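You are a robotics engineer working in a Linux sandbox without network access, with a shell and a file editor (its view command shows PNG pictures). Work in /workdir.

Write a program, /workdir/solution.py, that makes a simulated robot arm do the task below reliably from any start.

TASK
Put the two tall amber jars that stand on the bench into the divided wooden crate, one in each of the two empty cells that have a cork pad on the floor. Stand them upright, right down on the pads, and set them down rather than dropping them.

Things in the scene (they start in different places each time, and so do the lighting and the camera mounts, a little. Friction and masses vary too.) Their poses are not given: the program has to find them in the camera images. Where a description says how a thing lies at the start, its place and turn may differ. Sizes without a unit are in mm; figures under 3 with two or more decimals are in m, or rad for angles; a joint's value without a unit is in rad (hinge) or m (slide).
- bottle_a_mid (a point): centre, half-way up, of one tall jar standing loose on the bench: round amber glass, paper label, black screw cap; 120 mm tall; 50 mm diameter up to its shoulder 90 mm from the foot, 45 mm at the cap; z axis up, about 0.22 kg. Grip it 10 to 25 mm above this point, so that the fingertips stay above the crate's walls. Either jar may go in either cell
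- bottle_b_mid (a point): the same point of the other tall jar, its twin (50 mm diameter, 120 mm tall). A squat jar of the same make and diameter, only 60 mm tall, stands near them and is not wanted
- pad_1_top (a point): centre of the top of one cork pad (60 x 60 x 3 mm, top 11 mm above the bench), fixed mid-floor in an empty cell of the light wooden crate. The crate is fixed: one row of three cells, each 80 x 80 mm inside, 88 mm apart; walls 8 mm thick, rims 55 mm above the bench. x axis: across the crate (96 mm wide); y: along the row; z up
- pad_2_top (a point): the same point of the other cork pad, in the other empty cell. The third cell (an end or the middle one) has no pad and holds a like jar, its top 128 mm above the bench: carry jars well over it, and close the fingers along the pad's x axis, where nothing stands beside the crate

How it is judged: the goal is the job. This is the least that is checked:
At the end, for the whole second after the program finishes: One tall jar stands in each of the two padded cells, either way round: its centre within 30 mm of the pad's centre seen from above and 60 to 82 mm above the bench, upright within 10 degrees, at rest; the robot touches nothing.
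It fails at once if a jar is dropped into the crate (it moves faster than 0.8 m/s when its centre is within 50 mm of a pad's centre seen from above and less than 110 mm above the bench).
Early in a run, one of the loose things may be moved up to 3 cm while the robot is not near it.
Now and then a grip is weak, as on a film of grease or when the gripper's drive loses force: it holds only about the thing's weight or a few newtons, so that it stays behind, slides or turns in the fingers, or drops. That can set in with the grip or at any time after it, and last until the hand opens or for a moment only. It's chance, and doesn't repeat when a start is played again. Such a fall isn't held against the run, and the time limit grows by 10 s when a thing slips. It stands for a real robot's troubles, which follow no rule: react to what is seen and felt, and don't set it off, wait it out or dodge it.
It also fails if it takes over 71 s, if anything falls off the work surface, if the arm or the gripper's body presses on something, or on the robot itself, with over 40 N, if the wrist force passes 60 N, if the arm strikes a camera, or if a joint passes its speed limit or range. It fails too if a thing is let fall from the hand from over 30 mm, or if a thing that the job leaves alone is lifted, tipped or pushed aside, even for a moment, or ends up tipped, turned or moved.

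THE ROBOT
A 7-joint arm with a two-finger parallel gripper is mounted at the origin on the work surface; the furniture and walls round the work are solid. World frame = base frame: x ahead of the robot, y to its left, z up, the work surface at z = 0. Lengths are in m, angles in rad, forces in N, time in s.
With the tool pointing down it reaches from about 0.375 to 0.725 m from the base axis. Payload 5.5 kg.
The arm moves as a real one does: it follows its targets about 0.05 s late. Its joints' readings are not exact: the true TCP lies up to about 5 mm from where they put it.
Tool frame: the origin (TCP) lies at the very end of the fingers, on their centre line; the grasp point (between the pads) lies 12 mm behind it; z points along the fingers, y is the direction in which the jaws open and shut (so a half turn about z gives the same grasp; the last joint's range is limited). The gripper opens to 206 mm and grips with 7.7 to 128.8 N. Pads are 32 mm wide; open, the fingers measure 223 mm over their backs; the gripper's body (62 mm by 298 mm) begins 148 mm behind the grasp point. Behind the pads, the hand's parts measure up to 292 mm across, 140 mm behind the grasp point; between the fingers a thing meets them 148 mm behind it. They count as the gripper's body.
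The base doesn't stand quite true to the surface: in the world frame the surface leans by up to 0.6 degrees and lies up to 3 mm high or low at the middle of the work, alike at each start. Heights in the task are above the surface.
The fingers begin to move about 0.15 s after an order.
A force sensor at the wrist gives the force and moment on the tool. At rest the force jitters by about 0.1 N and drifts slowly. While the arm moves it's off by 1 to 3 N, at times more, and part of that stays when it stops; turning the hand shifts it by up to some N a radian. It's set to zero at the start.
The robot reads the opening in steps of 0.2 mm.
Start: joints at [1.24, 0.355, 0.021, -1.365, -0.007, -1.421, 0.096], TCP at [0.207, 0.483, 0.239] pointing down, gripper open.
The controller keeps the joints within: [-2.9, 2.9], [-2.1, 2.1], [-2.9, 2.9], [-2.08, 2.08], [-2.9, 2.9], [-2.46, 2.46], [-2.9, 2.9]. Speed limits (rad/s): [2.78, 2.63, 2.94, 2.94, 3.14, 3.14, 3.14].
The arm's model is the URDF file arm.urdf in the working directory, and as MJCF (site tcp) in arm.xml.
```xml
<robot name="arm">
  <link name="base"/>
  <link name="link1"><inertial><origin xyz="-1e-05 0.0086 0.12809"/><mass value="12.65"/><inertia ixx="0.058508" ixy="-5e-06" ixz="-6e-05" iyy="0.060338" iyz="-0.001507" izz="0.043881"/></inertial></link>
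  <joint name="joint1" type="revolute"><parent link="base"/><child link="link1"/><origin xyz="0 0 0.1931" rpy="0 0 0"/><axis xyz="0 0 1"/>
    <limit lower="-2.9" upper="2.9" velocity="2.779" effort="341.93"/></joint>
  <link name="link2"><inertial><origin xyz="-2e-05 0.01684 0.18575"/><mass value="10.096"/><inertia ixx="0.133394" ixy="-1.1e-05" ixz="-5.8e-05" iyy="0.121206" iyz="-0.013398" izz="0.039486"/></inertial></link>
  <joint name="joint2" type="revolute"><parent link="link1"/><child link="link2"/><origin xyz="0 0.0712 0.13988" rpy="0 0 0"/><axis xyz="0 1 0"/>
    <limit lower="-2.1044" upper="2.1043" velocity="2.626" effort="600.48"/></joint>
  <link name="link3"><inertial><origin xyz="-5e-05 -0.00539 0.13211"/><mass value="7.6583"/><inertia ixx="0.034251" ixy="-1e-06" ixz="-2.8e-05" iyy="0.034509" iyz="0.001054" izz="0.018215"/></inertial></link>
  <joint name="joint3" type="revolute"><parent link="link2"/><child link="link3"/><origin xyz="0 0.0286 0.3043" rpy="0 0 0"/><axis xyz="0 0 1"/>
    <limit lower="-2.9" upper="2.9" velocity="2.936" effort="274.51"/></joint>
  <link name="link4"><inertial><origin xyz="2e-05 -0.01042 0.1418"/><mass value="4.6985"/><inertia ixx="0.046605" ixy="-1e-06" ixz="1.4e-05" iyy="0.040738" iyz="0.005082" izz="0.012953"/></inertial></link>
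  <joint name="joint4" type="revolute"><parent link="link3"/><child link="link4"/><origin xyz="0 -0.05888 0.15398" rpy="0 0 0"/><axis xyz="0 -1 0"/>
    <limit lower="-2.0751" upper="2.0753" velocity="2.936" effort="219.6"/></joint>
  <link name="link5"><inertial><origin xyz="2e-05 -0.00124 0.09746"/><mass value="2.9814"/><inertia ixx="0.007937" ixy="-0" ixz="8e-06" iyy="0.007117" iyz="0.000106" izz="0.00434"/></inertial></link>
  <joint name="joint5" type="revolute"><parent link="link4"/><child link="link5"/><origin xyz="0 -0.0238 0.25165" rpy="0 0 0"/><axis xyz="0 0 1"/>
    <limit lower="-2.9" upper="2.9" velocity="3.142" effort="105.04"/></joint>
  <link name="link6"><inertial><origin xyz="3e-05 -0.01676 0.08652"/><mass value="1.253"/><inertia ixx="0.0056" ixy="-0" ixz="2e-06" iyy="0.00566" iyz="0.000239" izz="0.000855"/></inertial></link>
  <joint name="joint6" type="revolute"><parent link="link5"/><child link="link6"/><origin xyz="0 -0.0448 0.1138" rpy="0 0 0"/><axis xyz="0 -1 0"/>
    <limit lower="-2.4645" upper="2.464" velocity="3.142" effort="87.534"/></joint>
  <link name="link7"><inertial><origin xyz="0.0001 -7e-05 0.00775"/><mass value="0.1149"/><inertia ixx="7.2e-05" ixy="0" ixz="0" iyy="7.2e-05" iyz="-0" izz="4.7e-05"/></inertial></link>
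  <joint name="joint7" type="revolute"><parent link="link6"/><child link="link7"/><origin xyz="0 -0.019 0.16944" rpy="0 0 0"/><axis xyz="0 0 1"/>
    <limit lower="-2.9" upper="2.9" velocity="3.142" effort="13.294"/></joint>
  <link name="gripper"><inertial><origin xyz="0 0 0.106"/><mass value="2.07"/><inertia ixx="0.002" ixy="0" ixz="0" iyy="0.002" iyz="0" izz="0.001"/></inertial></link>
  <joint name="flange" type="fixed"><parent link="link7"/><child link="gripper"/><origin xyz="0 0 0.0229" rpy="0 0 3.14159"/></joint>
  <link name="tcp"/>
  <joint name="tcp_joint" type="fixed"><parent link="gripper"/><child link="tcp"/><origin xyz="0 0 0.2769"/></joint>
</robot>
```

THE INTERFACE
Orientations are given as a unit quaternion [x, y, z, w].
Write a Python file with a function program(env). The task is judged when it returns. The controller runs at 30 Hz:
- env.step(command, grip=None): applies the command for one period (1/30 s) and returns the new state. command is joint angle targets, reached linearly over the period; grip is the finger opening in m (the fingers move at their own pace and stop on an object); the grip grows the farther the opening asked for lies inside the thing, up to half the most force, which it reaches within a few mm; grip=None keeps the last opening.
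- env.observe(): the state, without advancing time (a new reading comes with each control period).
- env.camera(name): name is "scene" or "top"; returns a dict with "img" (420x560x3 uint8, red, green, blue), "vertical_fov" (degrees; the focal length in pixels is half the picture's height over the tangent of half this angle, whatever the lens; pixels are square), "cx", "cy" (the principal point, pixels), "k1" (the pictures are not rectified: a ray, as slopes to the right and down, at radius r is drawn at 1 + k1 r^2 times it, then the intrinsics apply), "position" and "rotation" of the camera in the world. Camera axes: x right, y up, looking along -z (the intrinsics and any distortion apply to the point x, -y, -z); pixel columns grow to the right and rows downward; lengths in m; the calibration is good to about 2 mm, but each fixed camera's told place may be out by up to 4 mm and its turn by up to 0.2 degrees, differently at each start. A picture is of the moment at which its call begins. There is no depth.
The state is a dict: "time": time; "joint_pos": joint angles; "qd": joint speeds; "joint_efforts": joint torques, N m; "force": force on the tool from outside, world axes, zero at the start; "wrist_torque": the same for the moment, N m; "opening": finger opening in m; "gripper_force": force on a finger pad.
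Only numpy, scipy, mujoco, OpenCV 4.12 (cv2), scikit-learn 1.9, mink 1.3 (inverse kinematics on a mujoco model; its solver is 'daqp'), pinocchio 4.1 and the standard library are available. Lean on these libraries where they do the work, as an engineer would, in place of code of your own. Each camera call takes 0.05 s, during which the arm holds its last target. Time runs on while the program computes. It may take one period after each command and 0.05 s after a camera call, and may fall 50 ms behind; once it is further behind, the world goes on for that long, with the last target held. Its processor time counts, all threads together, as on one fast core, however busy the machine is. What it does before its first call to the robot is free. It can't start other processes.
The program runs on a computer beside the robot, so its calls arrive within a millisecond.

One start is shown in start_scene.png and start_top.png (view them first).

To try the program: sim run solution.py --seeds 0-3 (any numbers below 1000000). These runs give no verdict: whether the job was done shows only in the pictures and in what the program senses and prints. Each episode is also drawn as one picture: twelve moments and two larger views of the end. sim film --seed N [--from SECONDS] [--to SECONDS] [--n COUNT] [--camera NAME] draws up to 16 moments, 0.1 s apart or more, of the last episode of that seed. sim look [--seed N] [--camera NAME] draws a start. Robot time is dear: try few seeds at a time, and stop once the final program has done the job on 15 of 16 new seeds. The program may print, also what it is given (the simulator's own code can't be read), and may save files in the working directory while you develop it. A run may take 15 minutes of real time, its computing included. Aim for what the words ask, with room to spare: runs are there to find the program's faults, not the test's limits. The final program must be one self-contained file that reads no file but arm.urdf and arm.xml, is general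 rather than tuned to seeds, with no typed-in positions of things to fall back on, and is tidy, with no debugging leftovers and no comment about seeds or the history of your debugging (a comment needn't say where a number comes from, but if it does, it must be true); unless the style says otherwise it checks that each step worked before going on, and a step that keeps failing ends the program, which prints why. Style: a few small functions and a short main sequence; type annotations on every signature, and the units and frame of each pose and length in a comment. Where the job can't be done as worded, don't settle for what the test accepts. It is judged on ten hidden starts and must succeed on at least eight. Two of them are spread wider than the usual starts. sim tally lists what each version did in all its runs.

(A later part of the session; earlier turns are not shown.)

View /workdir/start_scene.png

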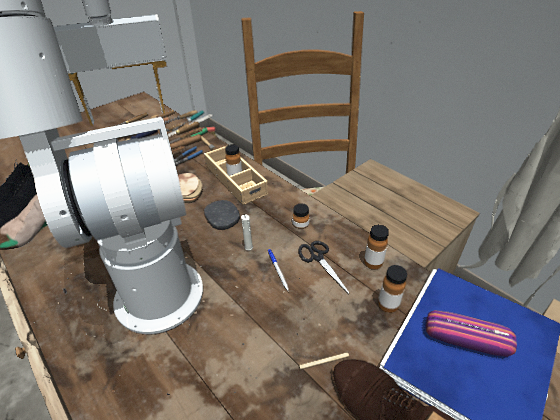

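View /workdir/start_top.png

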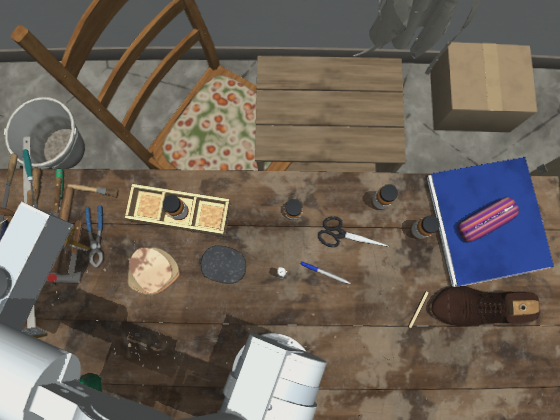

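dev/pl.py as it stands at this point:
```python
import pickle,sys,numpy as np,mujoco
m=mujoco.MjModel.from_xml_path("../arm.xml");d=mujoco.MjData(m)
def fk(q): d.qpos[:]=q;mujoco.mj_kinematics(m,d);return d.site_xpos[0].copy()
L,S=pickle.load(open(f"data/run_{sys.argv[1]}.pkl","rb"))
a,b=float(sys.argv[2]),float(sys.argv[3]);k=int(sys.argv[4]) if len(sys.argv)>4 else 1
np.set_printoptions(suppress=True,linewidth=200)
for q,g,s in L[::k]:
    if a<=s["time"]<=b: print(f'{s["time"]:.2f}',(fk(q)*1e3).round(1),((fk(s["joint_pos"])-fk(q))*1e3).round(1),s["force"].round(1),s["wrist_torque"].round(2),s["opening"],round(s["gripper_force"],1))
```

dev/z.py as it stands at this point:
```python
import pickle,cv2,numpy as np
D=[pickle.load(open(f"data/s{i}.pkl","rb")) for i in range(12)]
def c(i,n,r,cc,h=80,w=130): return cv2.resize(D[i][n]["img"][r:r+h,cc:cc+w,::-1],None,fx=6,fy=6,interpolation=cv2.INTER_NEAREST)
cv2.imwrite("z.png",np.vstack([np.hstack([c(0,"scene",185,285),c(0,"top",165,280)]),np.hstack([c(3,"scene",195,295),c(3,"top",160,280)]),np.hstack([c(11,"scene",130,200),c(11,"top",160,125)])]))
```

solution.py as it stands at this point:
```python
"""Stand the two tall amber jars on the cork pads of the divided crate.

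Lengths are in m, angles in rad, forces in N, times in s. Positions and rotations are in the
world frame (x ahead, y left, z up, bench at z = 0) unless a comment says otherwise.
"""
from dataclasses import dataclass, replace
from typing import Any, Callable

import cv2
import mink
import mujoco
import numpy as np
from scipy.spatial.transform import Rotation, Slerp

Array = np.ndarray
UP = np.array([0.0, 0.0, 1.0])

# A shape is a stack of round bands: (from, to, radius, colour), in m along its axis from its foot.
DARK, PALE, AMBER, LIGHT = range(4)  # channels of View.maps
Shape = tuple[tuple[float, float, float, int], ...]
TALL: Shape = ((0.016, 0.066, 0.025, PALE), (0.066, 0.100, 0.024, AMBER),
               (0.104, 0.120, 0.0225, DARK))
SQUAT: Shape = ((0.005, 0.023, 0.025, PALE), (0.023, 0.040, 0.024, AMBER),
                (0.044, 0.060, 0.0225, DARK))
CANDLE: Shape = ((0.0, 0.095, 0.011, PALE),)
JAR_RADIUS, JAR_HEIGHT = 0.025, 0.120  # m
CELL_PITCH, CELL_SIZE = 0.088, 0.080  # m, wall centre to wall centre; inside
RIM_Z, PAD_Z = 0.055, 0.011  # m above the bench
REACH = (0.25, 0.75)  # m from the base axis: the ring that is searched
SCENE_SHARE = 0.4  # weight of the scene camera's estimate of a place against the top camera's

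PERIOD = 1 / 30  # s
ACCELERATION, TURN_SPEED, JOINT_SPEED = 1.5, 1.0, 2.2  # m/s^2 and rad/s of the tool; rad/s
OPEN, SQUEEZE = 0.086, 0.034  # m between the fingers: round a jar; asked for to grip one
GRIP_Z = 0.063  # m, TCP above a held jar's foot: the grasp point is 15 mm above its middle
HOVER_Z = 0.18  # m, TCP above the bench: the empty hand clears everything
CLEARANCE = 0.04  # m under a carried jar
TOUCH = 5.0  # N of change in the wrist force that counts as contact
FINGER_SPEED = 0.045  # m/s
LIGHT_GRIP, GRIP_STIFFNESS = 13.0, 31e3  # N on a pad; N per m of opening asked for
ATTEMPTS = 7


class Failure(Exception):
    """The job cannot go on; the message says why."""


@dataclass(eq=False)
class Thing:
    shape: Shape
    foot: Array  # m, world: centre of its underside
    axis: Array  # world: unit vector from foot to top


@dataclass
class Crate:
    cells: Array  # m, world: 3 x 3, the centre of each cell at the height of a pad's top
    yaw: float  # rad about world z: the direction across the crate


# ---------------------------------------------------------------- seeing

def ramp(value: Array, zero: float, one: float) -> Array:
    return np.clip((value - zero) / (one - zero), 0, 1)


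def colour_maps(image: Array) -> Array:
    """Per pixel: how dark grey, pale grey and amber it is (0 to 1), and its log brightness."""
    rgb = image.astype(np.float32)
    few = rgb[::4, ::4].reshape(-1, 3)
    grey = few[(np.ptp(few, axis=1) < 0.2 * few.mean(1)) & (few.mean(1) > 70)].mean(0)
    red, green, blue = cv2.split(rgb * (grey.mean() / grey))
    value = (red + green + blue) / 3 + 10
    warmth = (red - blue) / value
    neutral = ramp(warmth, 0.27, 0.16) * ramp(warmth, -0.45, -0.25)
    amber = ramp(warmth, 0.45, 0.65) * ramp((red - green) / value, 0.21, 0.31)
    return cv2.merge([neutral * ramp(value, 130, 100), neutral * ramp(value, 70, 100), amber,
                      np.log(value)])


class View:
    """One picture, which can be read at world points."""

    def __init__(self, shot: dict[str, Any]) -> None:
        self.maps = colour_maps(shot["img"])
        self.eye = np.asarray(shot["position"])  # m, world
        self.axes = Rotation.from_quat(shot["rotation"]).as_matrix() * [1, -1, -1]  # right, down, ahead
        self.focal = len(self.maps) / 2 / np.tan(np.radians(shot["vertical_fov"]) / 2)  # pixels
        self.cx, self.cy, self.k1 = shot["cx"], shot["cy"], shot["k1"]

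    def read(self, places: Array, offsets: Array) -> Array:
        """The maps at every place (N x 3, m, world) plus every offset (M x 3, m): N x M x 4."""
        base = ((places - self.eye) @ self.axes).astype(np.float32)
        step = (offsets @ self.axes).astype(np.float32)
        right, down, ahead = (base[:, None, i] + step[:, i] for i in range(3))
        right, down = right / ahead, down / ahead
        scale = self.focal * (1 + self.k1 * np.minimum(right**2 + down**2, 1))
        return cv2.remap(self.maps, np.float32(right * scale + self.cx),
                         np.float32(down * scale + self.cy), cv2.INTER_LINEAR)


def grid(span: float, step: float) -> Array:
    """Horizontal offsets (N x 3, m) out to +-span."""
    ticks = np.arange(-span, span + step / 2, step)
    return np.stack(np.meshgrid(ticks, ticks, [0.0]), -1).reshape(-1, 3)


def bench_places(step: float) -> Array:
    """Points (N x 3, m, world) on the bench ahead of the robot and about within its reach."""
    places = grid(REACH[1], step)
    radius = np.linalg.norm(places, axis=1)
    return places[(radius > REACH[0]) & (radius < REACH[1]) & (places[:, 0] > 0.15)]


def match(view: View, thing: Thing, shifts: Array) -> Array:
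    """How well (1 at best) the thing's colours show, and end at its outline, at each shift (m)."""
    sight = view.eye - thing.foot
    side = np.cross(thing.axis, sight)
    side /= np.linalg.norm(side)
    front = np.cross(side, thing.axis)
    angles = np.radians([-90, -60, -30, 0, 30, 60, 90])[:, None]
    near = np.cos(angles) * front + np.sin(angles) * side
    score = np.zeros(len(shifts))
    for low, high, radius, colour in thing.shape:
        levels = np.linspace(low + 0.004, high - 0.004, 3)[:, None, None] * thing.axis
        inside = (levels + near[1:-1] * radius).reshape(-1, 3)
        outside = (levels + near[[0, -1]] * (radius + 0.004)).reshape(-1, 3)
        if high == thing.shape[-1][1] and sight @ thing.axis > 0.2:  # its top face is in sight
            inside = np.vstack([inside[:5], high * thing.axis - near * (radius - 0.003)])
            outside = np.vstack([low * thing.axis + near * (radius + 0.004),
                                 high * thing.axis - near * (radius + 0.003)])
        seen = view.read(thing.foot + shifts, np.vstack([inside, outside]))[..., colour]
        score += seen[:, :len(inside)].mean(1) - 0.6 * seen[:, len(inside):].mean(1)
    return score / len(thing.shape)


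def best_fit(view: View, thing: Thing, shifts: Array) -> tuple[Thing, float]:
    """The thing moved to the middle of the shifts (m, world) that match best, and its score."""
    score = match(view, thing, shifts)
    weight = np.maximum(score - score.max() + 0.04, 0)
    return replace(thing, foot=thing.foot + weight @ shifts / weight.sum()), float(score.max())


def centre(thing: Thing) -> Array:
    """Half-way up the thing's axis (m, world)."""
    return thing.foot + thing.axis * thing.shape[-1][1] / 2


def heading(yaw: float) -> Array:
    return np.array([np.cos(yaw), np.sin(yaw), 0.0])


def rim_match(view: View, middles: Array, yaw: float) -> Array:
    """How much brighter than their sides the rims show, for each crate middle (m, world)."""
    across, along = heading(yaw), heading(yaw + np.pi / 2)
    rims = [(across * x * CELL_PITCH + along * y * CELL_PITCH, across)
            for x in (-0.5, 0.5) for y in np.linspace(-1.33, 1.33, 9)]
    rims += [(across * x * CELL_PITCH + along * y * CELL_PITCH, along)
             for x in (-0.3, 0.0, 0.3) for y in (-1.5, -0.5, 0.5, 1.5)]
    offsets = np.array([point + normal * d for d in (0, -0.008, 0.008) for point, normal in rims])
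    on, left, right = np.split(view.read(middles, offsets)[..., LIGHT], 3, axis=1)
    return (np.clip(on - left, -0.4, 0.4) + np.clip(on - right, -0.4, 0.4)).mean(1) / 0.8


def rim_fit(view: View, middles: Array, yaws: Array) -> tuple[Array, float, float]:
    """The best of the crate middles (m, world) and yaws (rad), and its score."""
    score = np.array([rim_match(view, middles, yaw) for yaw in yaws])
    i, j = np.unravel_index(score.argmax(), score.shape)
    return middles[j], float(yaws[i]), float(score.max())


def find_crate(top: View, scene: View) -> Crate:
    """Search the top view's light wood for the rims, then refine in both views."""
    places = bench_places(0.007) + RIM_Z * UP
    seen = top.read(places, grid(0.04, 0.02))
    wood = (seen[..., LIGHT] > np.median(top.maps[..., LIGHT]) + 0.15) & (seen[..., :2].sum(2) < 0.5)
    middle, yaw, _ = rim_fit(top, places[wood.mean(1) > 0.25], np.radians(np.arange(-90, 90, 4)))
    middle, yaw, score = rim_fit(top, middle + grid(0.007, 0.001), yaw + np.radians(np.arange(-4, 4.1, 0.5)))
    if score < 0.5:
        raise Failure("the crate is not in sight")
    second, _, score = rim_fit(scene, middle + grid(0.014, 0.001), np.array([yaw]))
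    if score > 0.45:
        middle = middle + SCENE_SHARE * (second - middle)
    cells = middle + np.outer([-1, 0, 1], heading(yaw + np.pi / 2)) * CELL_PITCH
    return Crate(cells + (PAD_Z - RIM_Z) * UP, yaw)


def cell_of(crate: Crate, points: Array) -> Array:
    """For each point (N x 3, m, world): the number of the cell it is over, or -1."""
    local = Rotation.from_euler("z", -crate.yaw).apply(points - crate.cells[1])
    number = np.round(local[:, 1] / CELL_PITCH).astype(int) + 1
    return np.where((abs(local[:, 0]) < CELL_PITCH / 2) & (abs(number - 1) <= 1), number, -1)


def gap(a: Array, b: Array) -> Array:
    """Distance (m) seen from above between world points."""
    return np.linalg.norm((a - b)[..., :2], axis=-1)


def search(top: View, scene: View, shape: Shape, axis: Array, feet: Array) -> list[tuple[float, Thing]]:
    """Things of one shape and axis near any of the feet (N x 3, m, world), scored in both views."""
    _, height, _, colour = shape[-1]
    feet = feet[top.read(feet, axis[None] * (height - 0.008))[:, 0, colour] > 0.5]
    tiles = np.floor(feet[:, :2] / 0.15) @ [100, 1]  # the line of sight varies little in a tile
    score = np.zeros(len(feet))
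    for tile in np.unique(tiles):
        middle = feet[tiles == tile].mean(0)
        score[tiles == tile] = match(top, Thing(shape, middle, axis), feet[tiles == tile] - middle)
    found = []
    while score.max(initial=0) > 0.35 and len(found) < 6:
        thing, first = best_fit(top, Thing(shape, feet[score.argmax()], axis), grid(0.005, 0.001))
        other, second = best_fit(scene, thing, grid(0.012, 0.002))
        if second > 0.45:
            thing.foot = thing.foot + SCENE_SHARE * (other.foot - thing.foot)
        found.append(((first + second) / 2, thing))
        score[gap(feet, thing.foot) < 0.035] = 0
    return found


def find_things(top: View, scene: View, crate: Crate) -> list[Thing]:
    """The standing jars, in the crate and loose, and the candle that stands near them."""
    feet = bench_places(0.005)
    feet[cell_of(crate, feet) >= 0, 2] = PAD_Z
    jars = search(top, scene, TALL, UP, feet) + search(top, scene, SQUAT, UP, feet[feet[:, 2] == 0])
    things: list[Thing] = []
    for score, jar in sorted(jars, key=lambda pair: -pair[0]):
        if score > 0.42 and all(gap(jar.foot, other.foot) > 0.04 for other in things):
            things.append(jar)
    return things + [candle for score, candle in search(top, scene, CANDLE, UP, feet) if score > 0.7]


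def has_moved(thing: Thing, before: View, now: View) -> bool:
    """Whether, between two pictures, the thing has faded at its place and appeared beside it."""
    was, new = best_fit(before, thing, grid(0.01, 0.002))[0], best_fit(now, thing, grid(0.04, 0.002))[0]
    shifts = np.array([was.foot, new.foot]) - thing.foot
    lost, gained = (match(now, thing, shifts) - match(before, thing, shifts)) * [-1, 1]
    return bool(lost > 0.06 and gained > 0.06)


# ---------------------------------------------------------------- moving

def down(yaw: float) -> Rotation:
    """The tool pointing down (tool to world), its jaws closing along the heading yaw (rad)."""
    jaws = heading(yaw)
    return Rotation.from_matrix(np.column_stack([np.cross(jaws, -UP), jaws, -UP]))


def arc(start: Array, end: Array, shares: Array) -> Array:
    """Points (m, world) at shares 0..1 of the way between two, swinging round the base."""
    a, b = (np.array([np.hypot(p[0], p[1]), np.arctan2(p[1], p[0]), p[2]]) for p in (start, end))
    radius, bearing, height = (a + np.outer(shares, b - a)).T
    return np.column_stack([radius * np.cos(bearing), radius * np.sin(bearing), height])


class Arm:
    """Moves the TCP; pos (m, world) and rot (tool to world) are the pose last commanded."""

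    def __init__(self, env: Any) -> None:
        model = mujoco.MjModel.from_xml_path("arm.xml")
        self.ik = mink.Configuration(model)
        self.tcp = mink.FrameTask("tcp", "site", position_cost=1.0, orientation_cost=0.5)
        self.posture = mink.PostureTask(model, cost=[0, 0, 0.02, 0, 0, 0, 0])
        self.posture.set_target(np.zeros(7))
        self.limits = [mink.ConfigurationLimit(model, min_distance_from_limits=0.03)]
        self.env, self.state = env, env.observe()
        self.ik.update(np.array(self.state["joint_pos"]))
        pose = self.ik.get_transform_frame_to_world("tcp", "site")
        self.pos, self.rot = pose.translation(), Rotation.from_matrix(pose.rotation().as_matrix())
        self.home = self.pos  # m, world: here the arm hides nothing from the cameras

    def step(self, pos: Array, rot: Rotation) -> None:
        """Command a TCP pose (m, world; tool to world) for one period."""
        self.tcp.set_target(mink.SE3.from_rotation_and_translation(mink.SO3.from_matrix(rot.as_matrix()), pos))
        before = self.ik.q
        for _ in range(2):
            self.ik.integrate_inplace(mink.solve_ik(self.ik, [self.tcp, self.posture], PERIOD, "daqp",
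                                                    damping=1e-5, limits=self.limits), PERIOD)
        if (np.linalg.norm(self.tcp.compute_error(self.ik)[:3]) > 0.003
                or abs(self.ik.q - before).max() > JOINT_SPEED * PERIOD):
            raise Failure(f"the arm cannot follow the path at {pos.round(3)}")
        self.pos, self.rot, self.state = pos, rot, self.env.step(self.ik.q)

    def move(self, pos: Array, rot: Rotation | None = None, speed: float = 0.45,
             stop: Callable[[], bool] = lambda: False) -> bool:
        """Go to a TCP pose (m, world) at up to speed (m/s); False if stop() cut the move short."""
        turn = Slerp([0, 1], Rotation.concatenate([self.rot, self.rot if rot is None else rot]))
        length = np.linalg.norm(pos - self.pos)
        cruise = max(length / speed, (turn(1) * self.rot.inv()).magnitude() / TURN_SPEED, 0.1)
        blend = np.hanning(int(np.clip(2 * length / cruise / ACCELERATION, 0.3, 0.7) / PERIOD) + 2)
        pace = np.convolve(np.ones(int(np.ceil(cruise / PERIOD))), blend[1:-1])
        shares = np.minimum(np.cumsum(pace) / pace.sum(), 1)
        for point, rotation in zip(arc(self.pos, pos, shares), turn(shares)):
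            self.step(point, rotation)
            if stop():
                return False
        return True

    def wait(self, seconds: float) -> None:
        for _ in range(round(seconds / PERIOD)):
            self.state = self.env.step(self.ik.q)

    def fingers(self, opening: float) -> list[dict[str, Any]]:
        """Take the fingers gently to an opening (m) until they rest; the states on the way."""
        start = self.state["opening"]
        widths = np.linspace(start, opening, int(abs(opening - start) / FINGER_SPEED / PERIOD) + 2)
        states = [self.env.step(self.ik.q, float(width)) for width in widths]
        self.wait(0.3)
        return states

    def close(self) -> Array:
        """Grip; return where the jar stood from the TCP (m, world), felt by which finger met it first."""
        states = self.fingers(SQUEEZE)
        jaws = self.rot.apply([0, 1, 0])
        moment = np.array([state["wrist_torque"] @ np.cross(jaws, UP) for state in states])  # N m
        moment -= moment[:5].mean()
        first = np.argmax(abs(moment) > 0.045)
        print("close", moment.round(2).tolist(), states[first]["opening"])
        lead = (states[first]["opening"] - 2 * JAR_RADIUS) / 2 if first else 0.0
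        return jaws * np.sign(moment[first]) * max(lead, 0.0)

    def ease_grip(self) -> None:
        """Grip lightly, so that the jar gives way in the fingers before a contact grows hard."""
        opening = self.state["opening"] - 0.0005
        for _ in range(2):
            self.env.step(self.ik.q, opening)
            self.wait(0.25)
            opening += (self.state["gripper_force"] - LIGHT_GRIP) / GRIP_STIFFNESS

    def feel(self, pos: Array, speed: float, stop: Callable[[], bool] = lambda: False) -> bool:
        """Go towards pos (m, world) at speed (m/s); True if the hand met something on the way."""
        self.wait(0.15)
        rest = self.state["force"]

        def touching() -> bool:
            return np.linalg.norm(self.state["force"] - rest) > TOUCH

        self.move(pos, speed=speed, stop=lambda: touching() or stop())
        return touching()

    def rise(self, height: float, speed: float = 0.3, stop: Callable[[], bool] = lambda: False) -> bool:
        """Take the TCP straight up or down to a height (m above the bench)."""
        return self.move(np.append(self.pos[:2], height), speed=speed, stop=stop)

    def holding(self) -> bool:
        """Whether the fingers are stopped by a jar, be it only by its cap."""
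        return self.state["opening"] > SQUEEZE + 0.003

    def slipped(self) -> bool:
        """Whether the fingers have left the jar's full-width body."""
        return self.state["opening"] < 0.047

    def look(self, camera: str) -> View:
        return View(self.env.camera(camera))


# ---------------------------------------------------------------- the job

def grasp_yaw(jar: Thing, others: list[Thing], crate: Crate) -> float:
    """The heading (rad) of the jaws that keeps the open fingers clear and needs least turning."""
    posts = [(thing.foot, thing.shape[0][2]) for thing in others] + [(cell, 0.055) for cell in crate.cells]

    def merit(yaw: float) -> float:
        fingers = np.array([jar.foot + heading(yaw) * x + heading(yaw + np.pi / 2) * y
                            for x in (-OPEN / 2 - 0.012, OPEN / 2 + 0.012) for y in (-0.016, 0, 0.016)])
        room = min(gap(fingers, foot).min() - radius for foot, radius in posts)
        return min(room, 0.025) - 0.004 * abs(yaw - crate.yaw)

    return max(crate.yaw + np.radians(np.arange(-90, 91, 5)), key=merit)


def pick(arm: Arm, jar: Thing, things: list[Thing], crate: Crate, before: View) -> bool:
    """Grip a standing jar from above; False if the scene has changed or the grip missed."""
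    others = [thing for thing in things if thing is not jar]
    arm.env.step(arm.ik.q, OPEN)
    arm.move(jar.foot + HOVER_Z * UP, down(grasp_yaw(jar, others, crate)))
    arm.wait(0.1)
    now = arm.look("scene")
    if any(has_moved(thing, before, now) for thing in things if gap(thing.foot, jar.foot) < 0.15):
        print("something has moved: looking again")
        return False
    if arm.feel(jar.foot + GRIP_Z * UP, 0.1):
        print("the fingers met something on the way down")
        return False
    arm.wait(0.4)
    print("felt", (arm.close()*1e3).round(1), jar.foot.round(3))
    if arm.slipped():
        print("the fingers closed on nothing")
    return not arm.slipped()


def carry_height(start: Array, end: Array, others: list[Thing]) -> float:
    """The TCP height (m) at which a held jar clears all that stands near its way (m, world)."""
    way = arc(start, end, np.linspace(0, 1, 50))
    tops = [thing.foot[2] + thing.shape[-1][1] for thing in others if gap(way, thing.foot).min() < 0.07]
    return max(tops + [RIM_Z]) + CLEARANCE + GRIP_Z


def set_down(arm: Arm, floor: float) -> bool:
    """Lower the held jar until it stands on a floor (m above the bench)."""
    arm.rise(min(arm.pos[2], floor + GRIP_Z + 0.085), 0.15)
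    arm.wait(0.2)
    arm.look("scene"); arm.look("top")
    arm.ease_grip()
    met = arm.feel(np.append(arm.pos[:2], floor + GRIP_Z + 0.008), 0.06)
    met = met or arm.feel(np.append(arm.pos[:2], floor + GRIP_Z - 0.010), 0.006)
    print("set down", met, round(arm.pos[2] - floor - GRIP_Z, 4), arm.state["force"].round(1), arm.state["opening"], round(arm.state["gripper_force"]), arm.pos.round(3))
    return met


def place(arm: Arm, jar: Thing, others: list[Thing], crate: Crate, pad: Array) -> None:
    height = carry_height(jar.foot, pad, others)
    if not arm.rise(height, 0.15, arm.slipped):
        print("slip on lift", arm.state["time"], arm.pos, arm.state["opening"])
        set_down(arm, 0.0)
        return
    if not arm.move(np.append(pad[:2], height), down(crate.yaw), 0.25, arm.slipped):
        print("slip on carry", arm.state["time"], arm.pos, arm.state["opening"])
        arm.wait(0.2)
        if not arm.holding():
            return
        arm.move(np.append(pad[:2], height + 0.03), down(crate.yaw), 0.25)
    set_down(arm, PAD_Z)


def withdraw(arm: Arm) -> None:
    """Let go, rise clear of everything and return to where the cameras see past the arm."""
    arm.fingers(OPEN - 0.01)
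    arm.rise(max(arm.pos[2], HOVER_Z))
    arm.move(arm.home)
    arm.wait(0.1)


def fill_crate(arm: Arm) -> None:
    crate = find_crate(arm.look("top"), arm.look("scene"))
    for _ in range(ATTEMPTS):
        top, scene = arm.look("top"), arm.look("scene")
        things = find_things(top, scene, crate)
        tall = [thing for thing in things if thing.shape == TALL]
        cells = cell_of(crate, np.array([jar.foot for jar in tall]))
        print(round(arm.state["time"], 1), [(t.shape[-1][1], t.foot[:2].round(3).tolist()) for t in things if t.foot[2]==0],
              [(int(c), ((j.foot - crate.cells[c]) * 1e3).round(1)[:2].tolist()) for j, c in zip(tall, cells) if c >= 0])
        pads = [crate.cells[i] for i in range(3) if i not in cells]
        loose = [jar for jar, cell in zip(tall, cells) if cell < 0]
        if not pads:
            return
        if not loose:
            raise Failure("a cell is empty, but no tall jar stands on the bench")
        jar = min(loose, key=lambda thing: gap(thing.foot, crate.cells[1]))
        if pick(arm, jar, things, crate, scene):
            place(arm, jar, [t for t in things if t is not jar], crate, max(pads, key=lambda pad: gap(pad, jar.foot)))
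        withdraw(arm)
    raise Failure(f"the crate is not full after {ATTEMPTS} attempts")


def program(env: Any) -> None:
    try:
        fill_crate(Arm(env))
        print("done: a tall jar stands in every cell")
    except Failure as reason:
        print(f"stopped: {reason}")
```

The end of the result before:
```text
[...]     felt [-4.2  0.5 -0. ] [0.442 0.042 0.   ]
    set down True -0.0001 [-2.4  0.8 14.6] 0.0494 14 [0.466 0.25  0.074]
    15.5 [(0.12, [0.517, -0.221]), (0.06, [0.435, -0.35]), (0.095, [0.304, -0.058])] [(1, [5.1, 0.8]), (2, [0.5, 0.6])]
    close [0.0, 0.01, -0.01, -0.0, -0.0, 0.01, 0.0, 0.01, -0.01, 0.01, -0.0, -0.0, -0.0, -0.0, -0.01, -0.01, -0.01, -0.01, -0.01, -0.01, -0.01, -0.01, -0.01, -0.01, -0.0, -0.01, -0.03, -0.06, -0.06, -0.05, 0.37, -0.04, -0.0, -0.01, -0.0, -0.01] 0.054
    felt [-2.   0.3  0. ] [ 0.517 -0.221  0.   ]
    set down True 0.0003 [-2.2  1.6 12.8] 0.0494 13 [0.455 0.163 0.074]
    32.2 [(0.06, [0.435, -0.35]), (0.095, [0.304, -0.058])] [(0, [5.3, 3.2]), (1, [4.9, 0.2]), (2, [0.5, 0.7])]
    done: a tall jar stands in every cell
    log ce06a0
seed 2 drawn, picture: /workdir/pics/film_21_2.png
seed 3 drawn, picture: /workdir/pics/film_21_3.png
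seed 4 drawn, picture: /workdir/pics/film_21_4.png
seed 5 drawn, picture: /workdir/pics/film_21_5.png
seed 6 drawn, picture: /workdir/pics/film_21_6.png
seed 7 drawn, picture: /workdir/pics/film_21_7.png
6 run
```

```bash
cd /workdir/dev; python3 pl.py a2ac83 5.3 18.3 3
```

```text
5.39 [462.9 -42.7  63. ] [ 0.1  0.3 -0.1] [ 0.1  0.1 -0.2] [0.   0.01 0.  ] 0.0644 0.0
5.49 [462.9 -42.7  63. ] [ 0.1  0.2 -0.1] [ 0.  -0.1 -0.1] [0.01 0.   0.01] 0.059800000000000006 0.0
5.59 [462.9 -42.7  63. ] [ 0.1  0.1 -0.1] [-0.4 -0.1 -0.4] [0.01 0.08 0.01] 0.055400000000000005 0.1
5.69 [462.9 -42.7  63. ] [ 0.1  0.1 -0.1] [-0.4 -0.2 -0.6] [ 0.01  0.07 -0.  ] 0.051000000000000004 0.0
5.79 [462.9 -42.7  63. ] [ 0.1  0.1 -0.1] [ 0.1 -0.2 -1.6] [ 0.01 -0.02  0.01] 0.0488 64.4
5.89 [462.9 -42.7  63. ] [ 0.1  0.1 -0.1] [ 0.1 -0.2 -1.6] [-0.   -0.01  0.01] 0.0488 64.4
5.99 [462.9 -42.7  63. ] [ 0.1  0.1 -0.1] [ 0.1 -0.2 -1.6] [ 0. -0.  0.] 0.0488 64.4
6.09 [462.9 -42.7  63. ] [ 0.1  0.1 -0.1] [ 0.1 -0.1 -1.7] [ 0.   -0.01 -0.  ] 0.0488 64.4
6.19 [462.9 -42.7  63. ] [ 0.   0.1 -0.1] [ 0.1 -0.2 -1.5] [ 0.   -0.02  0.01] 0.0488 64.4
6.29 [462.9 -42.7  64.6] [ 0.2  0.1 -1.5] [-0.7 -0.1 -2.8] [-0.01  0.06  0.01] 0.0488 64.4
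6.39 [462.9 -42.7  73.3] [ 0.4  0.1 -6.6] [ 0.5  0.1 -4.7] [ 0.02 -0.09  0.  ] 0.0488 64.4
6.49 [462.9 -42.7  87.4] [-1.3  0.1 -8.7] [-0.5 -0.7 -4. ] [0.   0.11 0.01] 0.0488 64.4
6.59 [462.9 -42.7 102.1] [ 1.3  0.1 -6.6] [ 0.1  0.5 -1.8] [-0.   -0.04  0.01] 0.0488 64.4
6.69 [462.9 -42.7 116.7] [ 2.7  0.1 -5.3] [-0.1  0.8 -1.1] [-0.   -0.02  0.01] 0.0488 64.4
6.79 [462.9 -42.7 131.4] [ 2.4  0.1 -5.4] [-0.7 -0.7 -2.5] [-0.    0.    0.02] 0.0488 64.4
6.89 [462.9 -42.7 146.1] [ 2.   0.1 -5.6] [ 0.2  0.3 -3.1] [ 0.    0.02 -0.01] 0.0488 64.4
6.99 [462.9 -42.7 160.7] [ 2.   0.1 -5.6] [ 0.3  0.5 -2.5] [0.   0.01 0.  ] 0.0488 64.4
7.09 [462.9 -42.7 175.4] [ 2.   0.1 -5.6] [-0.8 -0.4 -1.9] [-0.01  0.02  0.01] 0.0488 64.4
7.19 [462.9 -42.7 190. ] [ 1.9  0.1 -5.6] [-0.7  0.3 -1.4] [0.   0.02 0.01] 0.0488 64.4
7.29 [462.9 -42.7 204.7] [ 1.9  0.1 -5.6] [ 0.1 -0.6 -1.8] [ 0.01  0.01 -0.  ] 0.0488 64.4
7.39 [462.9 -42.7 219.2] [ 1.8  0.1 -5.5] [ 0.8 -1.6 -2. ] [-0.    0.02  0.01] 0.0488 64.4
7.49 [462.9 -42.7 230.5] [ 2.4  0.1 -2.6] [ 0.7  0.  -0.8] [-0.    0.06  0.01] 0.0488 64.4
7.59 [462.9 -42.7 233.9] [4.1 0.2 2.5] [ 0.6 -0.5  0.3] [-0.   -0.04  0.  ] 0.0488 64.4
7.69 [463.2 -42.1 234. ] [ 3.4 -0.4  3. ] [-0.2 -0.2 -2.3] [-0.    0.03  0.01] 0.0488 64.4
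7.79 [466.4 -35.4 234. ] [-0.7 -6.5  2.6] [-0.2 -2.5 -0.7] [-0.29  0.04 -0.01] 0.0488 64.4
7.89 [474.  -18.5 234. ] [ -7.2 -13.9   0.9] [-1.  -3.  -2.6] [-0.36  0.28 -0.  ] 0.0488 64.4
7.99 [482.5   2.8 234. ] [ -6.9 -14.5   0.2] [ 0.6 -0.8 -2.7] [-0.09  0.01  0.02] 0.0488 64.4
8.09 [490.  25. 234.] [ -4.4 -12.8   0.5] [ 1.3 -0.6 -1.7] [ 0.01 -0.08  0.01] 0.0488 64.4
8.19 [496.5  47.8 234. ] [ -3.6 -12.3   0.5] [ 1.   0.  -2.5] [-0.   -0.03  0.  ] 0.0488 64.4
8.29 [501.9  71.3 234. ] [ -3.4 -12.6   0.4] [ 0.9  0.3 -1.8] [-0.03 -0.02  0.01] 0.0488 64.4
8.39 [506.2  95.4 234. ] [ -2.8 -13.    0.4] [ 0.2 -0.6 -3. ] [-0.02 -0.04  0.  ] 0.0488 64.4
8.49 [509.3 120.  234. ] [ -2.1 -13.3   0.4] [ 0.3  0.  -2.3] [-0.02 -0.03  0.01] 0.0488 64.4
8.59 [511.2 145.1 234. ] [ -1.4 -13.6   0.5] [ 1.   1.4 -2.1] [-0.02 -0.03 -0.01] 0.0488 64.4
8.69 [511.8 170.6 234. ] [ -0.8 -13.8   0.5] [ 1.4 -1.1 -3.3] [-0.03 -0.02  0.01] 0.0488 64.4
8.79 [511.2 196.4 234. ] [ -0.1 -14.    0.5] [ 2.1 -0.1 -1.6] [-0.02 -0.02  0.  ] 0.0488 64.4
8.89 [509.3 222.5 234. ] [  0.6 -14.2   0.5] [ 0.6  0.1 -1.3] [-0.02 -0.04  0.01] 0.0488 64.4
8.99 [506.  248.9 234. ] [  1.4 -14.3   0.5] [-0.4 -0.9 -1.6] [-0.02 -0.04  0.  ] 0.0488 64.4
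9.09 [501.4 275.4 234. ] [  2.1 -14.4   0.6] [-0.8 -0.4 -1.2] [-0.03 -0.03  0.01] 0.0488 64.4
9.19 [495.5 302.  234. ] [  2.8 -14.4   0.6] [-0.1 -0.4 -1.7] [-0.01 -0.06  0.01] 0.0488 64.4
9.29 [488.1 328.5 234. ] [  3.6 -14.5   0.6] [-0.2 -0.8 -2. ] [-0.02 -0.04  0.01] 0.0488 64.4
9.39 [479.3 355.1 234. ] [  4.4 -14.4   0.6] [ 0.5  0.1 -3. ] [-0.01 -0.05 -0.01] 0.0488 64.4
9.49 [469.4 380.8 234. ] [  4.9 -13.7   0.6] [ 0.2 -0.2 -1.9] [ 0.02 -0.01  0.01] 0.0488 64.4
9.59 [461.9 398.3 234. ] [ 3.  -7.1  0.7] [-1.7  1.6 -0.9] [0.3  0.1  0.01] 0.0488 64.4
9.69 [459.6 403.2 234. ] [-0.6  1.7  0.4] [-1.1  3.4 -1.3] [0.43 0.17 0.02] 0.0488 64.4
9.79 [459.6 403.3 233.5] [-1.2  2.6  0.7] [-0.7  0.9 -2.4] [0.14 0.12 0.02] 0.0488 64.4
9.89 [459.6 403.3 227.8] [-1.8  1.   5. ] [-1.3 -0.4  0. ] [-0.11  0.15  0.01] 0.0488 64.4
9.99 [459.6 403.3 215.2] [-0.1  1.4  9.2] [ 1.   0.6 -0.3] [ 0.08 -0.12 -0.  ] 0.0488 64.4
10.09 [459.6 403.3 201.2] [-1.2 -0.2  8.6] [-0.3 -0.1 -1. ] [-0.03  0.01  0.01] 0.0488 64.4
10.19 [459.6 403.3 187.1] [-2.5 -1.7  7.3] [-0.1 -0.1 -2.2] [-0.05  0.04  0.01] 0.0488 64.4
10.29 [459.6 403.3 173.2] [-2.4 -1.5  7.2] [-0.9 -0.3 -2.8] [-0.01 -0.02  0.01] 0.0488 64.4
10.39 [459.6 403.3 162.4] [-2.4 -1.5  4.7] [-0.1 -0.2 -3. ] [ 0.   -0.02  0.01] 0.0488 64.4
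10.49 [459.6 403.3 159.1] [-3.1 -2.3 -0.6] [-0.4 -0.1 -4.3] [-0.02  0.02 -0.  ] 0.0488 64.4
10.59 [459.6 403.3 159. ] [-2.9 -2.  -1.7] [-0.2 -0.3 -2. ] [-0.02  0.01  0.01] 0.0488 64.4
10.69 [459.6 403.3 159. ] [-2.2 -1.3 -1.2] [-0.3 -0.1 -2.1] [-0.01 -0.01  0.01] 0.0488 64.4
10.89 [459.6 403.3 159. ] [-0.8  0.1 -0.2] [-0.1 -0.2 -1.8] [-0.01 -0.01  0.01] 0.0488 64.4
10.99 [459.6 403.3 159. ] [-0.7  0.2 -0.2] [-0.1 -0.2 -1.8] [-0.02  0.    0.01] 0.0488 64.4
11.09 [459.6 403.3 159. ] [-0.6  0.3 -0.2] [-0.1 -0.2 -1.9] [-0.02  0.01  0.  ] 0.0492 36.6
11.19 [459.6 403.3 159. ] [-0.6  0.3 -0.1] [ 0.  -0.2 -1.9] [-0.02 -0.    0.  ] 0.0492 35.8
11.29 [459.6 403.3 159. ] [-0.6  0.3 -0.2] [-0.1 -0.2 -1.8] [-0.02  0.01  0.01] 0.0492 23.4
11.39 [459.6 403.3 159. ] [-0.5  0.5 -0. ] [-0.  -0.1 -1.9] [-0.01  0.    0.01] 0.0494 14.7
11.49 [459.6 403.3 159. ] [-0.3  0.5  0.1] [-0.1 -0.  -1.9] [-0.02 -0.    0.  ] 0.0494 14.6
11.59 [459.6 403.3 159. ] [-0.3  0.6  0.1] [-0.  -0.2 -1.9] [-0.02  0.01  0.01] 0.0494 14.6
11.69 [459.6 403.3 157.6] [0.  0.9 1.5] [-0.5 -0.6 -1.5] [-0.06  0.06  0.  ] 0.0494 14.6
11.79 [459.6 403.3 153. ] [2.1 3.1 5.3] [-0.3 -0.1 -0.6] [ 0.   -0.03  0.01] 0.0494 14.6
11.89 [459.6 403.3 147.2] [2.5 3.4 5.6] [ 0.7 -0.3 -0.7] [ 0.04 -0.05  0.01] 0.0494 14.6
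11.99 [459.6 403.3 141.2] [0.4 0.9 3.2] [ 0.4 -0.2 -2.3] [-0.07  0.03  0.01] 0.0494 14.6
12.09 [459.6 403.3 135.3] [-0.6 -0.3  1.9] [ 0.3  0.  -2.1] [-0.04  0.04  0.01] 0.0494 14.6
12.19 [459.6 403.3 129.4] [-0.  -0.2  2.2] [ 0.4 -0.6 -1.3] [-0.02 -0.01  0.  ] 0.0494 14.6
12.29 [459.6 403.3 123.5] [0.4 0.1 2.6] [ 0.1  0.3 -1.7] [-0.01  0.01  0.  ] 0.0494 14.6
12.39 [459.6 403.3 117.5] [0.3 0.1 2.7] [ 0.5 -0.5 -1.5] [-0.01  0.    0.  ] 0.0494 14.6
12.49 [459.6 403.3 111.6] [ 0.1 -0.1  2.5] [-0.1  0.1 -1.6] [-0.01  0.02  0.  ] 0.0494 14.6
12.59 [459.6 403.3 105.7] [ 0.1 -0.1  2.5] [-0.  -0.2 -1.9] [-0.02  0.02  0.01] 0.0494 14.6
12.69 [459.6 403.3  99.8] [ 0.1 -0.1  2.5] [-0.1 -0.2 -2.1] [-0.02  0.01  0.01] 0.0494 14.6
12.79 [459.6 403.3  93.8] [ 0.1 -0.1  2.5] [ 0.2 -0.4 -1.5] [-0.01  0.02 -0.  ] 0.0494 14.6
12.89 [459.6 403.3  88. ] [ 0.1 -0.1  2.4] [ 0.  -0.4 -2.2] [-0.02  0.    0.  ] 0.0494 14.6
12.99 [459.6 403.3  83.4] [-0.1 -0.3  1.3] [-0.6  0.  -2.6] [-0.01 -0.01  0.01] 0.0494 14.6
13.09 [459.6 403.3  82. ] [-0.6 -0.8 -0.8] [-0.1  0.  -2.8] [-0.03  0.02  0.01] 0.0494 14.6
13.19 [459.6 403.3  82. ] [-0.7 -0.9 -1.2] [-0.3 -0.4 -2.2] [-0.04  0.04  0.01] 0.0494 14.6
13.29 [459.6 403.3  82. ] [-0.7 -0.9 -1.1] [-0.1 -0.3 -2. ] [-0.02  0.01  0.01] 0.0494 14.6
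13.39 [459.6 403.3  81.9] [-0.7 -0.9 -1. ] [-0.1 -0.4 -2. ] [-0.01 -0.    0.01] 0.0494 14.6
13.49 [459.6 403.3  81.4] [-0.6 -0.8 -0.5] [-0.2 -0.4 -1.9] [-0.01  0.03  0.  ] 0.0494 14.6
13.59 [459.6 403.3  80.8] [ 0.1 -0.4  0.1] [-0.1  0.  -1.9] [-0.01  0.    0.  ] 0.0494 14.6
13.69 [459.6 403.3  80.2] [0.6 0.  0.6] [-0.1 -0.4 -2.1] [-0.02  0.01  0.  ] 0.0494 14.6
13.79 [459.6 403.3  79.6] [1.1 0.4 1.3] [-0.1 -0.3 -2.1] [-0.02  0.    0.01] 0.0494 14.6
13.89 [459.6 403.3  79. ] [1.4 0.8 1.8] [ 0.1 -0.1 -1.9] [-0.01 -0.    0.01] 0.0494 14.6
13.99 [459.6 403.3  78.4] [1.2 0.6 1.7] [ 0.1 -0.2 -1.5] [-0.02  0.01  0.02] 0.0494 14.6
14.09 [459.6 403.3  77.8] [0.7 0.  1. ] [-0.3 -0.3 -2. ] [-0.04  0.02  0.01] 0.0494 14.6
14.19 [459.6 403.3  77.3] [ 0.4 -0.3  0.5] [-0.1  0.1 -1.9] [-0.02  0.02  0.  ] 0.0494 14.6
14.29 [459.6 403.3  76.7] [ 0.3 -0.3  0.3] [ 0.1 -0.1 -2.1] [-0.02 -0.01  0.01] 0.0494 14.6
14.39 [459.6 403.3  76.1] [ 0.4 -0.3  0.3] [ 0.1 -0.3 -2.1] [-0.01  0.   -0.  ] 0.0494 14.6
14.49 [459.6 403.3  75.5] [ 0.4 -0.3  0.4] [ 0.  -0.2 -2. ] [-0.02  0.    0.01] 0.0494 14.6
14.59 [459.6 403.3  74.9] [ 0.3 -0.3  0.3] [ 0.  -0.1 -2. ] [-0.01  0.01  0.01] 0.0494 14.6
14.69 [459.6 403.3  74.3] [ 0.3 -0.3  0.3] [ 0.1 -0.2 -1.9] [-0.02  0.02 -0.  ] 0.0494 14.6
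14.79 [459.6 403.3  73.7] [ 0.3 -0.3  0.3] [-0.2 -0.4 -1.9] [-0.02  0.01  0.  ] 0.0494 14.6
14.89 [459.6 403.3  73.1] [ 0.3 -0.3  0.3] [-0.2 -0.3 -1.7] [-0.01  0.02  0.  ] 0.0494 14.6
14.99 [459.6 403.3  72.5] [ 0.3 -0.4  0.3] [ 0.   0.  -1.7] [-0.02  0.03  0.01] 0.0494 14.6
15.09 [459.6 403.3  71.9] [ 0.3 -0.3  0.3] [-0.2  0.1 -1.8] [-0.02  0.01  0.  ] 0.0494 14.6
15.19 [459.6 403.3  71.3] [ 0.3 -0.4  0.2] [-0.5 -0.1 -1.8] [-0.01  0.02 -0.01] 0.0494 14.6
15.29 [459.6 403.3  70.7] [ 0.3 -0.4  0.3] [-0.3 -0.3 -2. ] [-0.01  0.01  0.  ] 0.0494 14.6
15.39 [459.6 403.3  70.1] [ 0.3 -0.4  0.3] [ 0.  -0.2 -2.1] [-0.02  0.01  0.  ] 0.0494 14.6
15.49 [459.6 403.3  69.5] [ 0.3 -0.4  0.3] [-0.3 -0.2 -2. ] [-0.01  0.02  0.  ] 0.0494 14.6
15.59 [459.6 403.3  68.9] [ 0.3 -0.3  0.3] [-0.1 -0.2 -2. ] [-0.01  0.01  0.01] 0.0494 14.6
15.69 [459.6 403.3  68.4] [ 0.3 -0.3  0.3] [ 0.1 -0.2 -1.9] [-0.01  0.01  0.  ] 0.0494 14.6
15.79 [459.6 403.3  67.8] [ 0.3 -0.4  0.3] [-0.  -0.2 -2. ] [-0.01  0.    0.01] 0.0494 14.6
15.89 [459.6 403.3  67.2] [ 0.3 -0.4  0.3] [-0.1 -0.3 -1.9] [-0.01  0.01  0.  ] 0.0494 14.6
15.99 [459.6 403.3  66.6] [ 0.3 -0.4  0.3] [-0.2 -0.3 -1.9] [-0.02  0.01  0.  ] 0.0494 14.6
16.09 [459.6 403.3  66. ] [ 0.3 -0.4  0.3] [-0.  -0.1 -1.7] [-0.02  0.02  0.01] 0.0494 14.6
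16.19 [459.6 403.3  65.4] [ 0.3 -0.4  0.3] [-0.1 -0.3 -2.1] [-0.02  0.01  0.01] 0.0494 14.6
16.29 [459.6 403.3  64.8] [ 0.3 -0.4  0.3] [ 0.2 -0.2 -2. ] [-0.02  0.01  0.01] 0.0494 14.6
16.39 [459.6 403.3  64.3] [ 0.3 -0.4  0.2] [ 0.1 -0.2 -2. ] [-0.01 -0.    0.02] 0.0494 14.6
16.49 [459.6 403.3  64. ] [ 0.3 -0.4  0. ] [-0.3  0.4  1.6] [0.17 0.13 0.  ] 0.0494 14.6
16.59 [459.6 403.3  64. ] [ 0.3 -0.4 -0. ] [-0.6  0.2  2.8] [0.12 0.23 0.02] 0.0494 14.6
16.69 [459.6 403.3  64. ] [ 0.3 -0.3  0. ] [-0.6  0.4  2.6] [0.13 0.21 0.01] 0.0494 10.0
16.79 [459.6 403.3  64. ] [ 0.3 -0.4  0. ] [ 0.1 -0.4  0.2] [-0.03 -0.01  0.03] 0.052000000000000005 0.0
16.89 [459.6 403.3  64. ] [ 0.3 -0.4  0. ] [ 0.  -0.3  0.1] [-0.02 -0.    0.02] 0.0562 0.0
16.99 [459.6 403.3  64. ] [ 0.3 -0.4  0. ] [ 0.1 -0.3  0.2] [-0.03 -0.    0.02] 0.0606 0.0
17.09 [459.6 403.3  64. ] [ 0.3 -0.4  0. ] [ 0.1 -0.3  0.3] [-0.02  0.    0.01] 0.065 0.0
17.19 [459.6 403.3  64. ] [ 0.3 -0.3  0. ] [ 0.1 -0.3  0.1] [-0.03 -0.01  0.01] 0.06960000000000001 0.0
17.29 [459.6 403.3  64. ] [ 0.3 -0.4 -0. ] [ 0.1 -0.3  0.1] [-0.02 -0.01  0.02] 0.07400000000000001 0.0
17.39 [459.6 403.3  64. ] [ 0.3 -0.4  0. ] [-0.  -0.3  0.2] [-0.03  0.    0.01] 0.0758 0.0
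17.49 [459.6 403.3  64.1] [ 0.3 -0.4 -0.1] [ 0.  -0.4  0.2] [-0.02  0.    0.01] 0.076 0.0
17.59 [459.6 403.3  67.6] [ 0.3 -0.4 -3.6] [ 0.  -0.4  0.1] [-0.03  0.    0.01] 0.076 0.0
17.69 [459.6 403.3  82.1] [ -2.5  -3.3 -15.3] [-0.6 -0.5 -4.9] [-0.03  0.    0.02] 0.076 0.0
17.79 [459.6 403.3 107.6] [ -5.   -5.7 -22.8] [-0.7  0.3 -4.3] [-0.05  0.02  0.01] 0.076 0.0
17.89 [459.6 403.3 136.4] [ -3.   -3.7 -21.1] [ 0.5 -1.6 -2. ] [ 0.01 -0.04  0.01] 0.076 0.0
17.99 [459.6 403.3 161.9] [ -0.4  -1.1 -14.8] [ 1.  -0.8  1.2] [-0.   -0.03  0.02] 0.076 0.0
18.09 [459.6 403.3 176.4] [ 1.9  1.3 -6. ] [1.4 0.4 3.2] [-0.01 -0.01  0.01] 0.076 0.0
18.19 [459.6 403.3 179.9] [ 2.9  2.2 -0.4] [0.4 0.5 3. ] [ 0.05 -0.05  0.  ] 0.076 0.0
18.29 [459.3 403.4 180.1] [ 1.6  0.9 -0.9] [-0.2 -0.1 -0.1] [-0.01 -0.01  0.01] 0.076 0.0
```

View /workdir/pics/film_21_5.png

```bash
cd /workdir; python3 - <<'E'
s=open("solution.py").read()
a=s.index("def find_crate(");b=s.index("    second, _, score")
s=s[:a]+'''def find_crate(top: View, scene: View) -> Crate:
    """Search the top view's light wood for the rims, then refine in both views."""
    places = bench_places(0.006) + RIM_Z * UP
    seen = top.read(places, grid(0.06, 0.02))
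    wood = (seen[..., LIGHT] > np.median(top.maps[..., LIGHT]) + 0.15) & (seen[..., :2].sum(2) < 0.5)
    middle, yaw, _ = rim_fit(top, places[np.argsort(wood.mean(1))[-4000:]], np.radians(np.arange(-90, 90, 3)))
    # The rims repeat along the row, so a fit that is one cell out must be ruled out.
    near = np.vstack([middle + grid(0.006, 0.001) + heading(yaw + np.pi / 2) * CELL_PITCH * i for i in (-1, 0, 1)])
    middle, yaw, score = rim_fit(top, near, yaw + np.radians(np.arange(-4, 4.1, 0.5)))
    if score < 0.6:
        raise Failure("the crate is not in sight")
'''+s[b:]
open("solution.py","w").write(s)
E
cat > dev/t4.py <<'E'
import pickle,time,sys
sys.path.insert(0,"/workdir")
from solution import *
cv2.setNumThreads(1);out=[]
for i in range(12):
    d=pickle.load(open(f"data/s{i}.pkl","rb"))
    V=[View(d["top"]),View(d["scene"])];t1=time.process_time()
    c=find_crate(*V);t2=time.process_time()
    m=c.cells[1]+UP*(RIM_Z-PAD_Z)
    print(i,round(t2-t1,2),m.round(3),[[round(rim_fit(v,m+grid(.008,.001)+k*heading(c.yaw+np.pi/2)*CELL_PITCH,[c.yaw])[2],2) for k in(-1,0,1)] for v in V])
E
cd dev; OMP_NUM_THREADS=1 python3 t4.py
```

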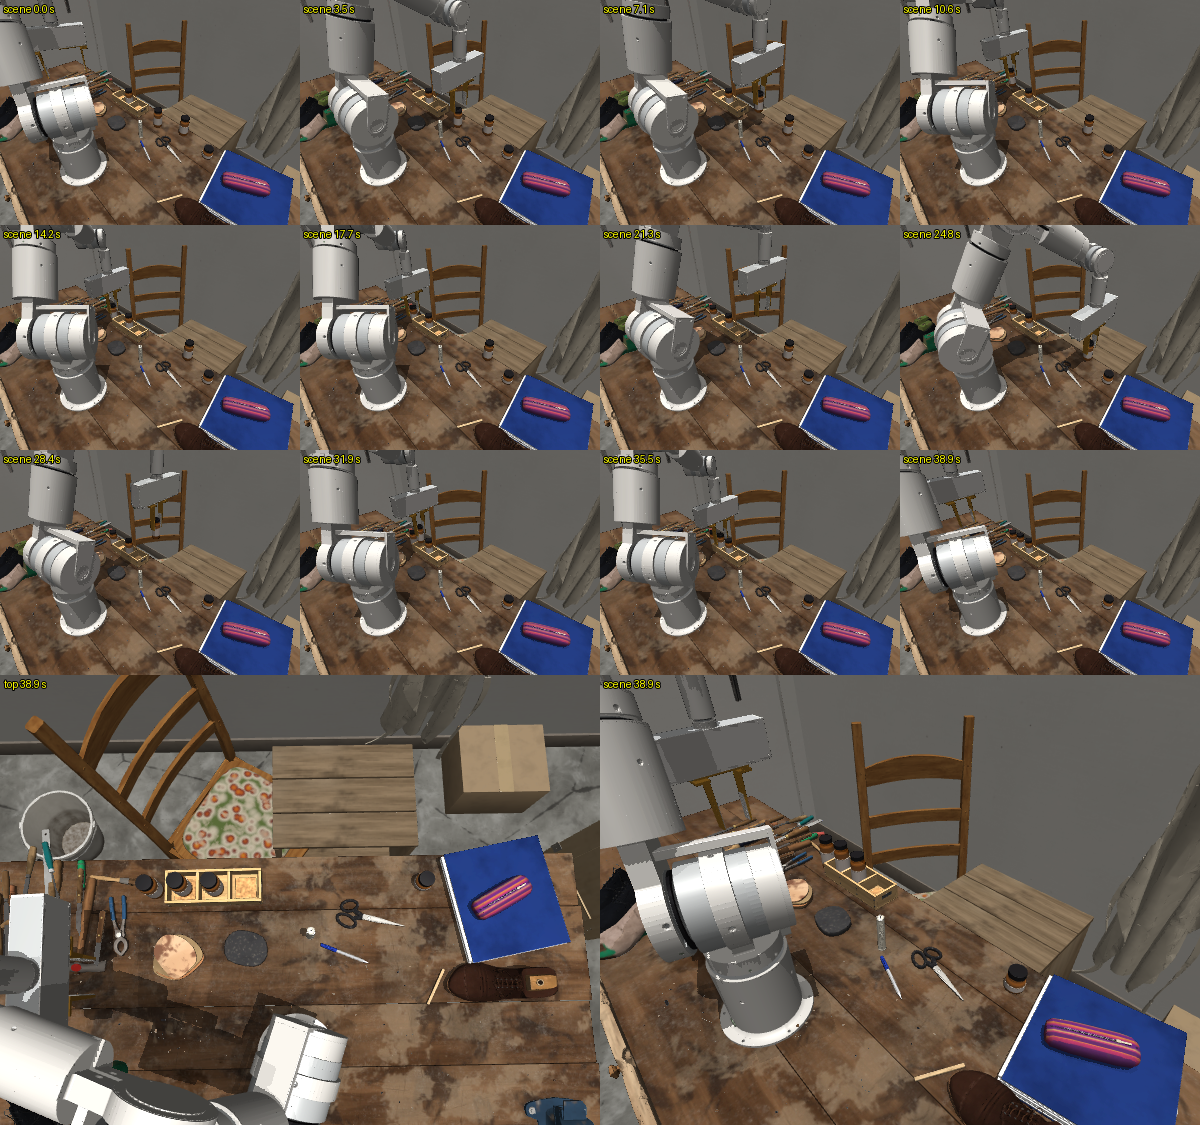

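```text
0 1.28 [0.452 0.21  0.055] [[0.63, 0.92, 0.68], [0.57, 0.84, 0.56]]
1 1.27 [0.444 0.279 0.055] [[0.62, 0.89, 0.65], [0.42, 0.7, 0.37]]
2 1.4 [0.477 0.214 0.055] [[0.58, 0.84, 0.64], [0.56, 0.73, 0.45]]
3 1.29 [0.452 0.175 0.055] [[0.56, 0.83, 0.6], [0.68, 0.9, 0.64]]
4 1.36 [0.428 0.269 0.055] [[0.53, 0.8, 0.6], [0.44, 0.76, 0.54]]
5 1.29 [0.467 0.227 0.055] [[0.55, 0.83, 0.6], [0.7, 0.8, 0.55]]
6 1.28 [0.449 0.251 0.055] [[0.63, 0.9, 0.66], [0.63, 0.79, 0.55]]
7 1.27 [0.466 0.25  0.055] [[0.61, 0.84, 0.59], [0.59, 0.78, 0.52]]
8 1.31 [0.492 0.161 0.055] [[0.55, 0.85, 0.61], [0.62, 0.83, 0.51]]
9 1.31 [0.49  0.202 0.055] [[0.6, 0.85, 0.59], [0.53, 0.82, 0.59]]
10 1.33 [0.438 0.18  0.055] [[0.51, 0.78, 0.55], [0.49, 0.66, 0.4]]
11 1.3 [0.486 0.251 0.055] [[0.58, 0.91, 0.64], [0.59, 0.8, 0.47]]
```

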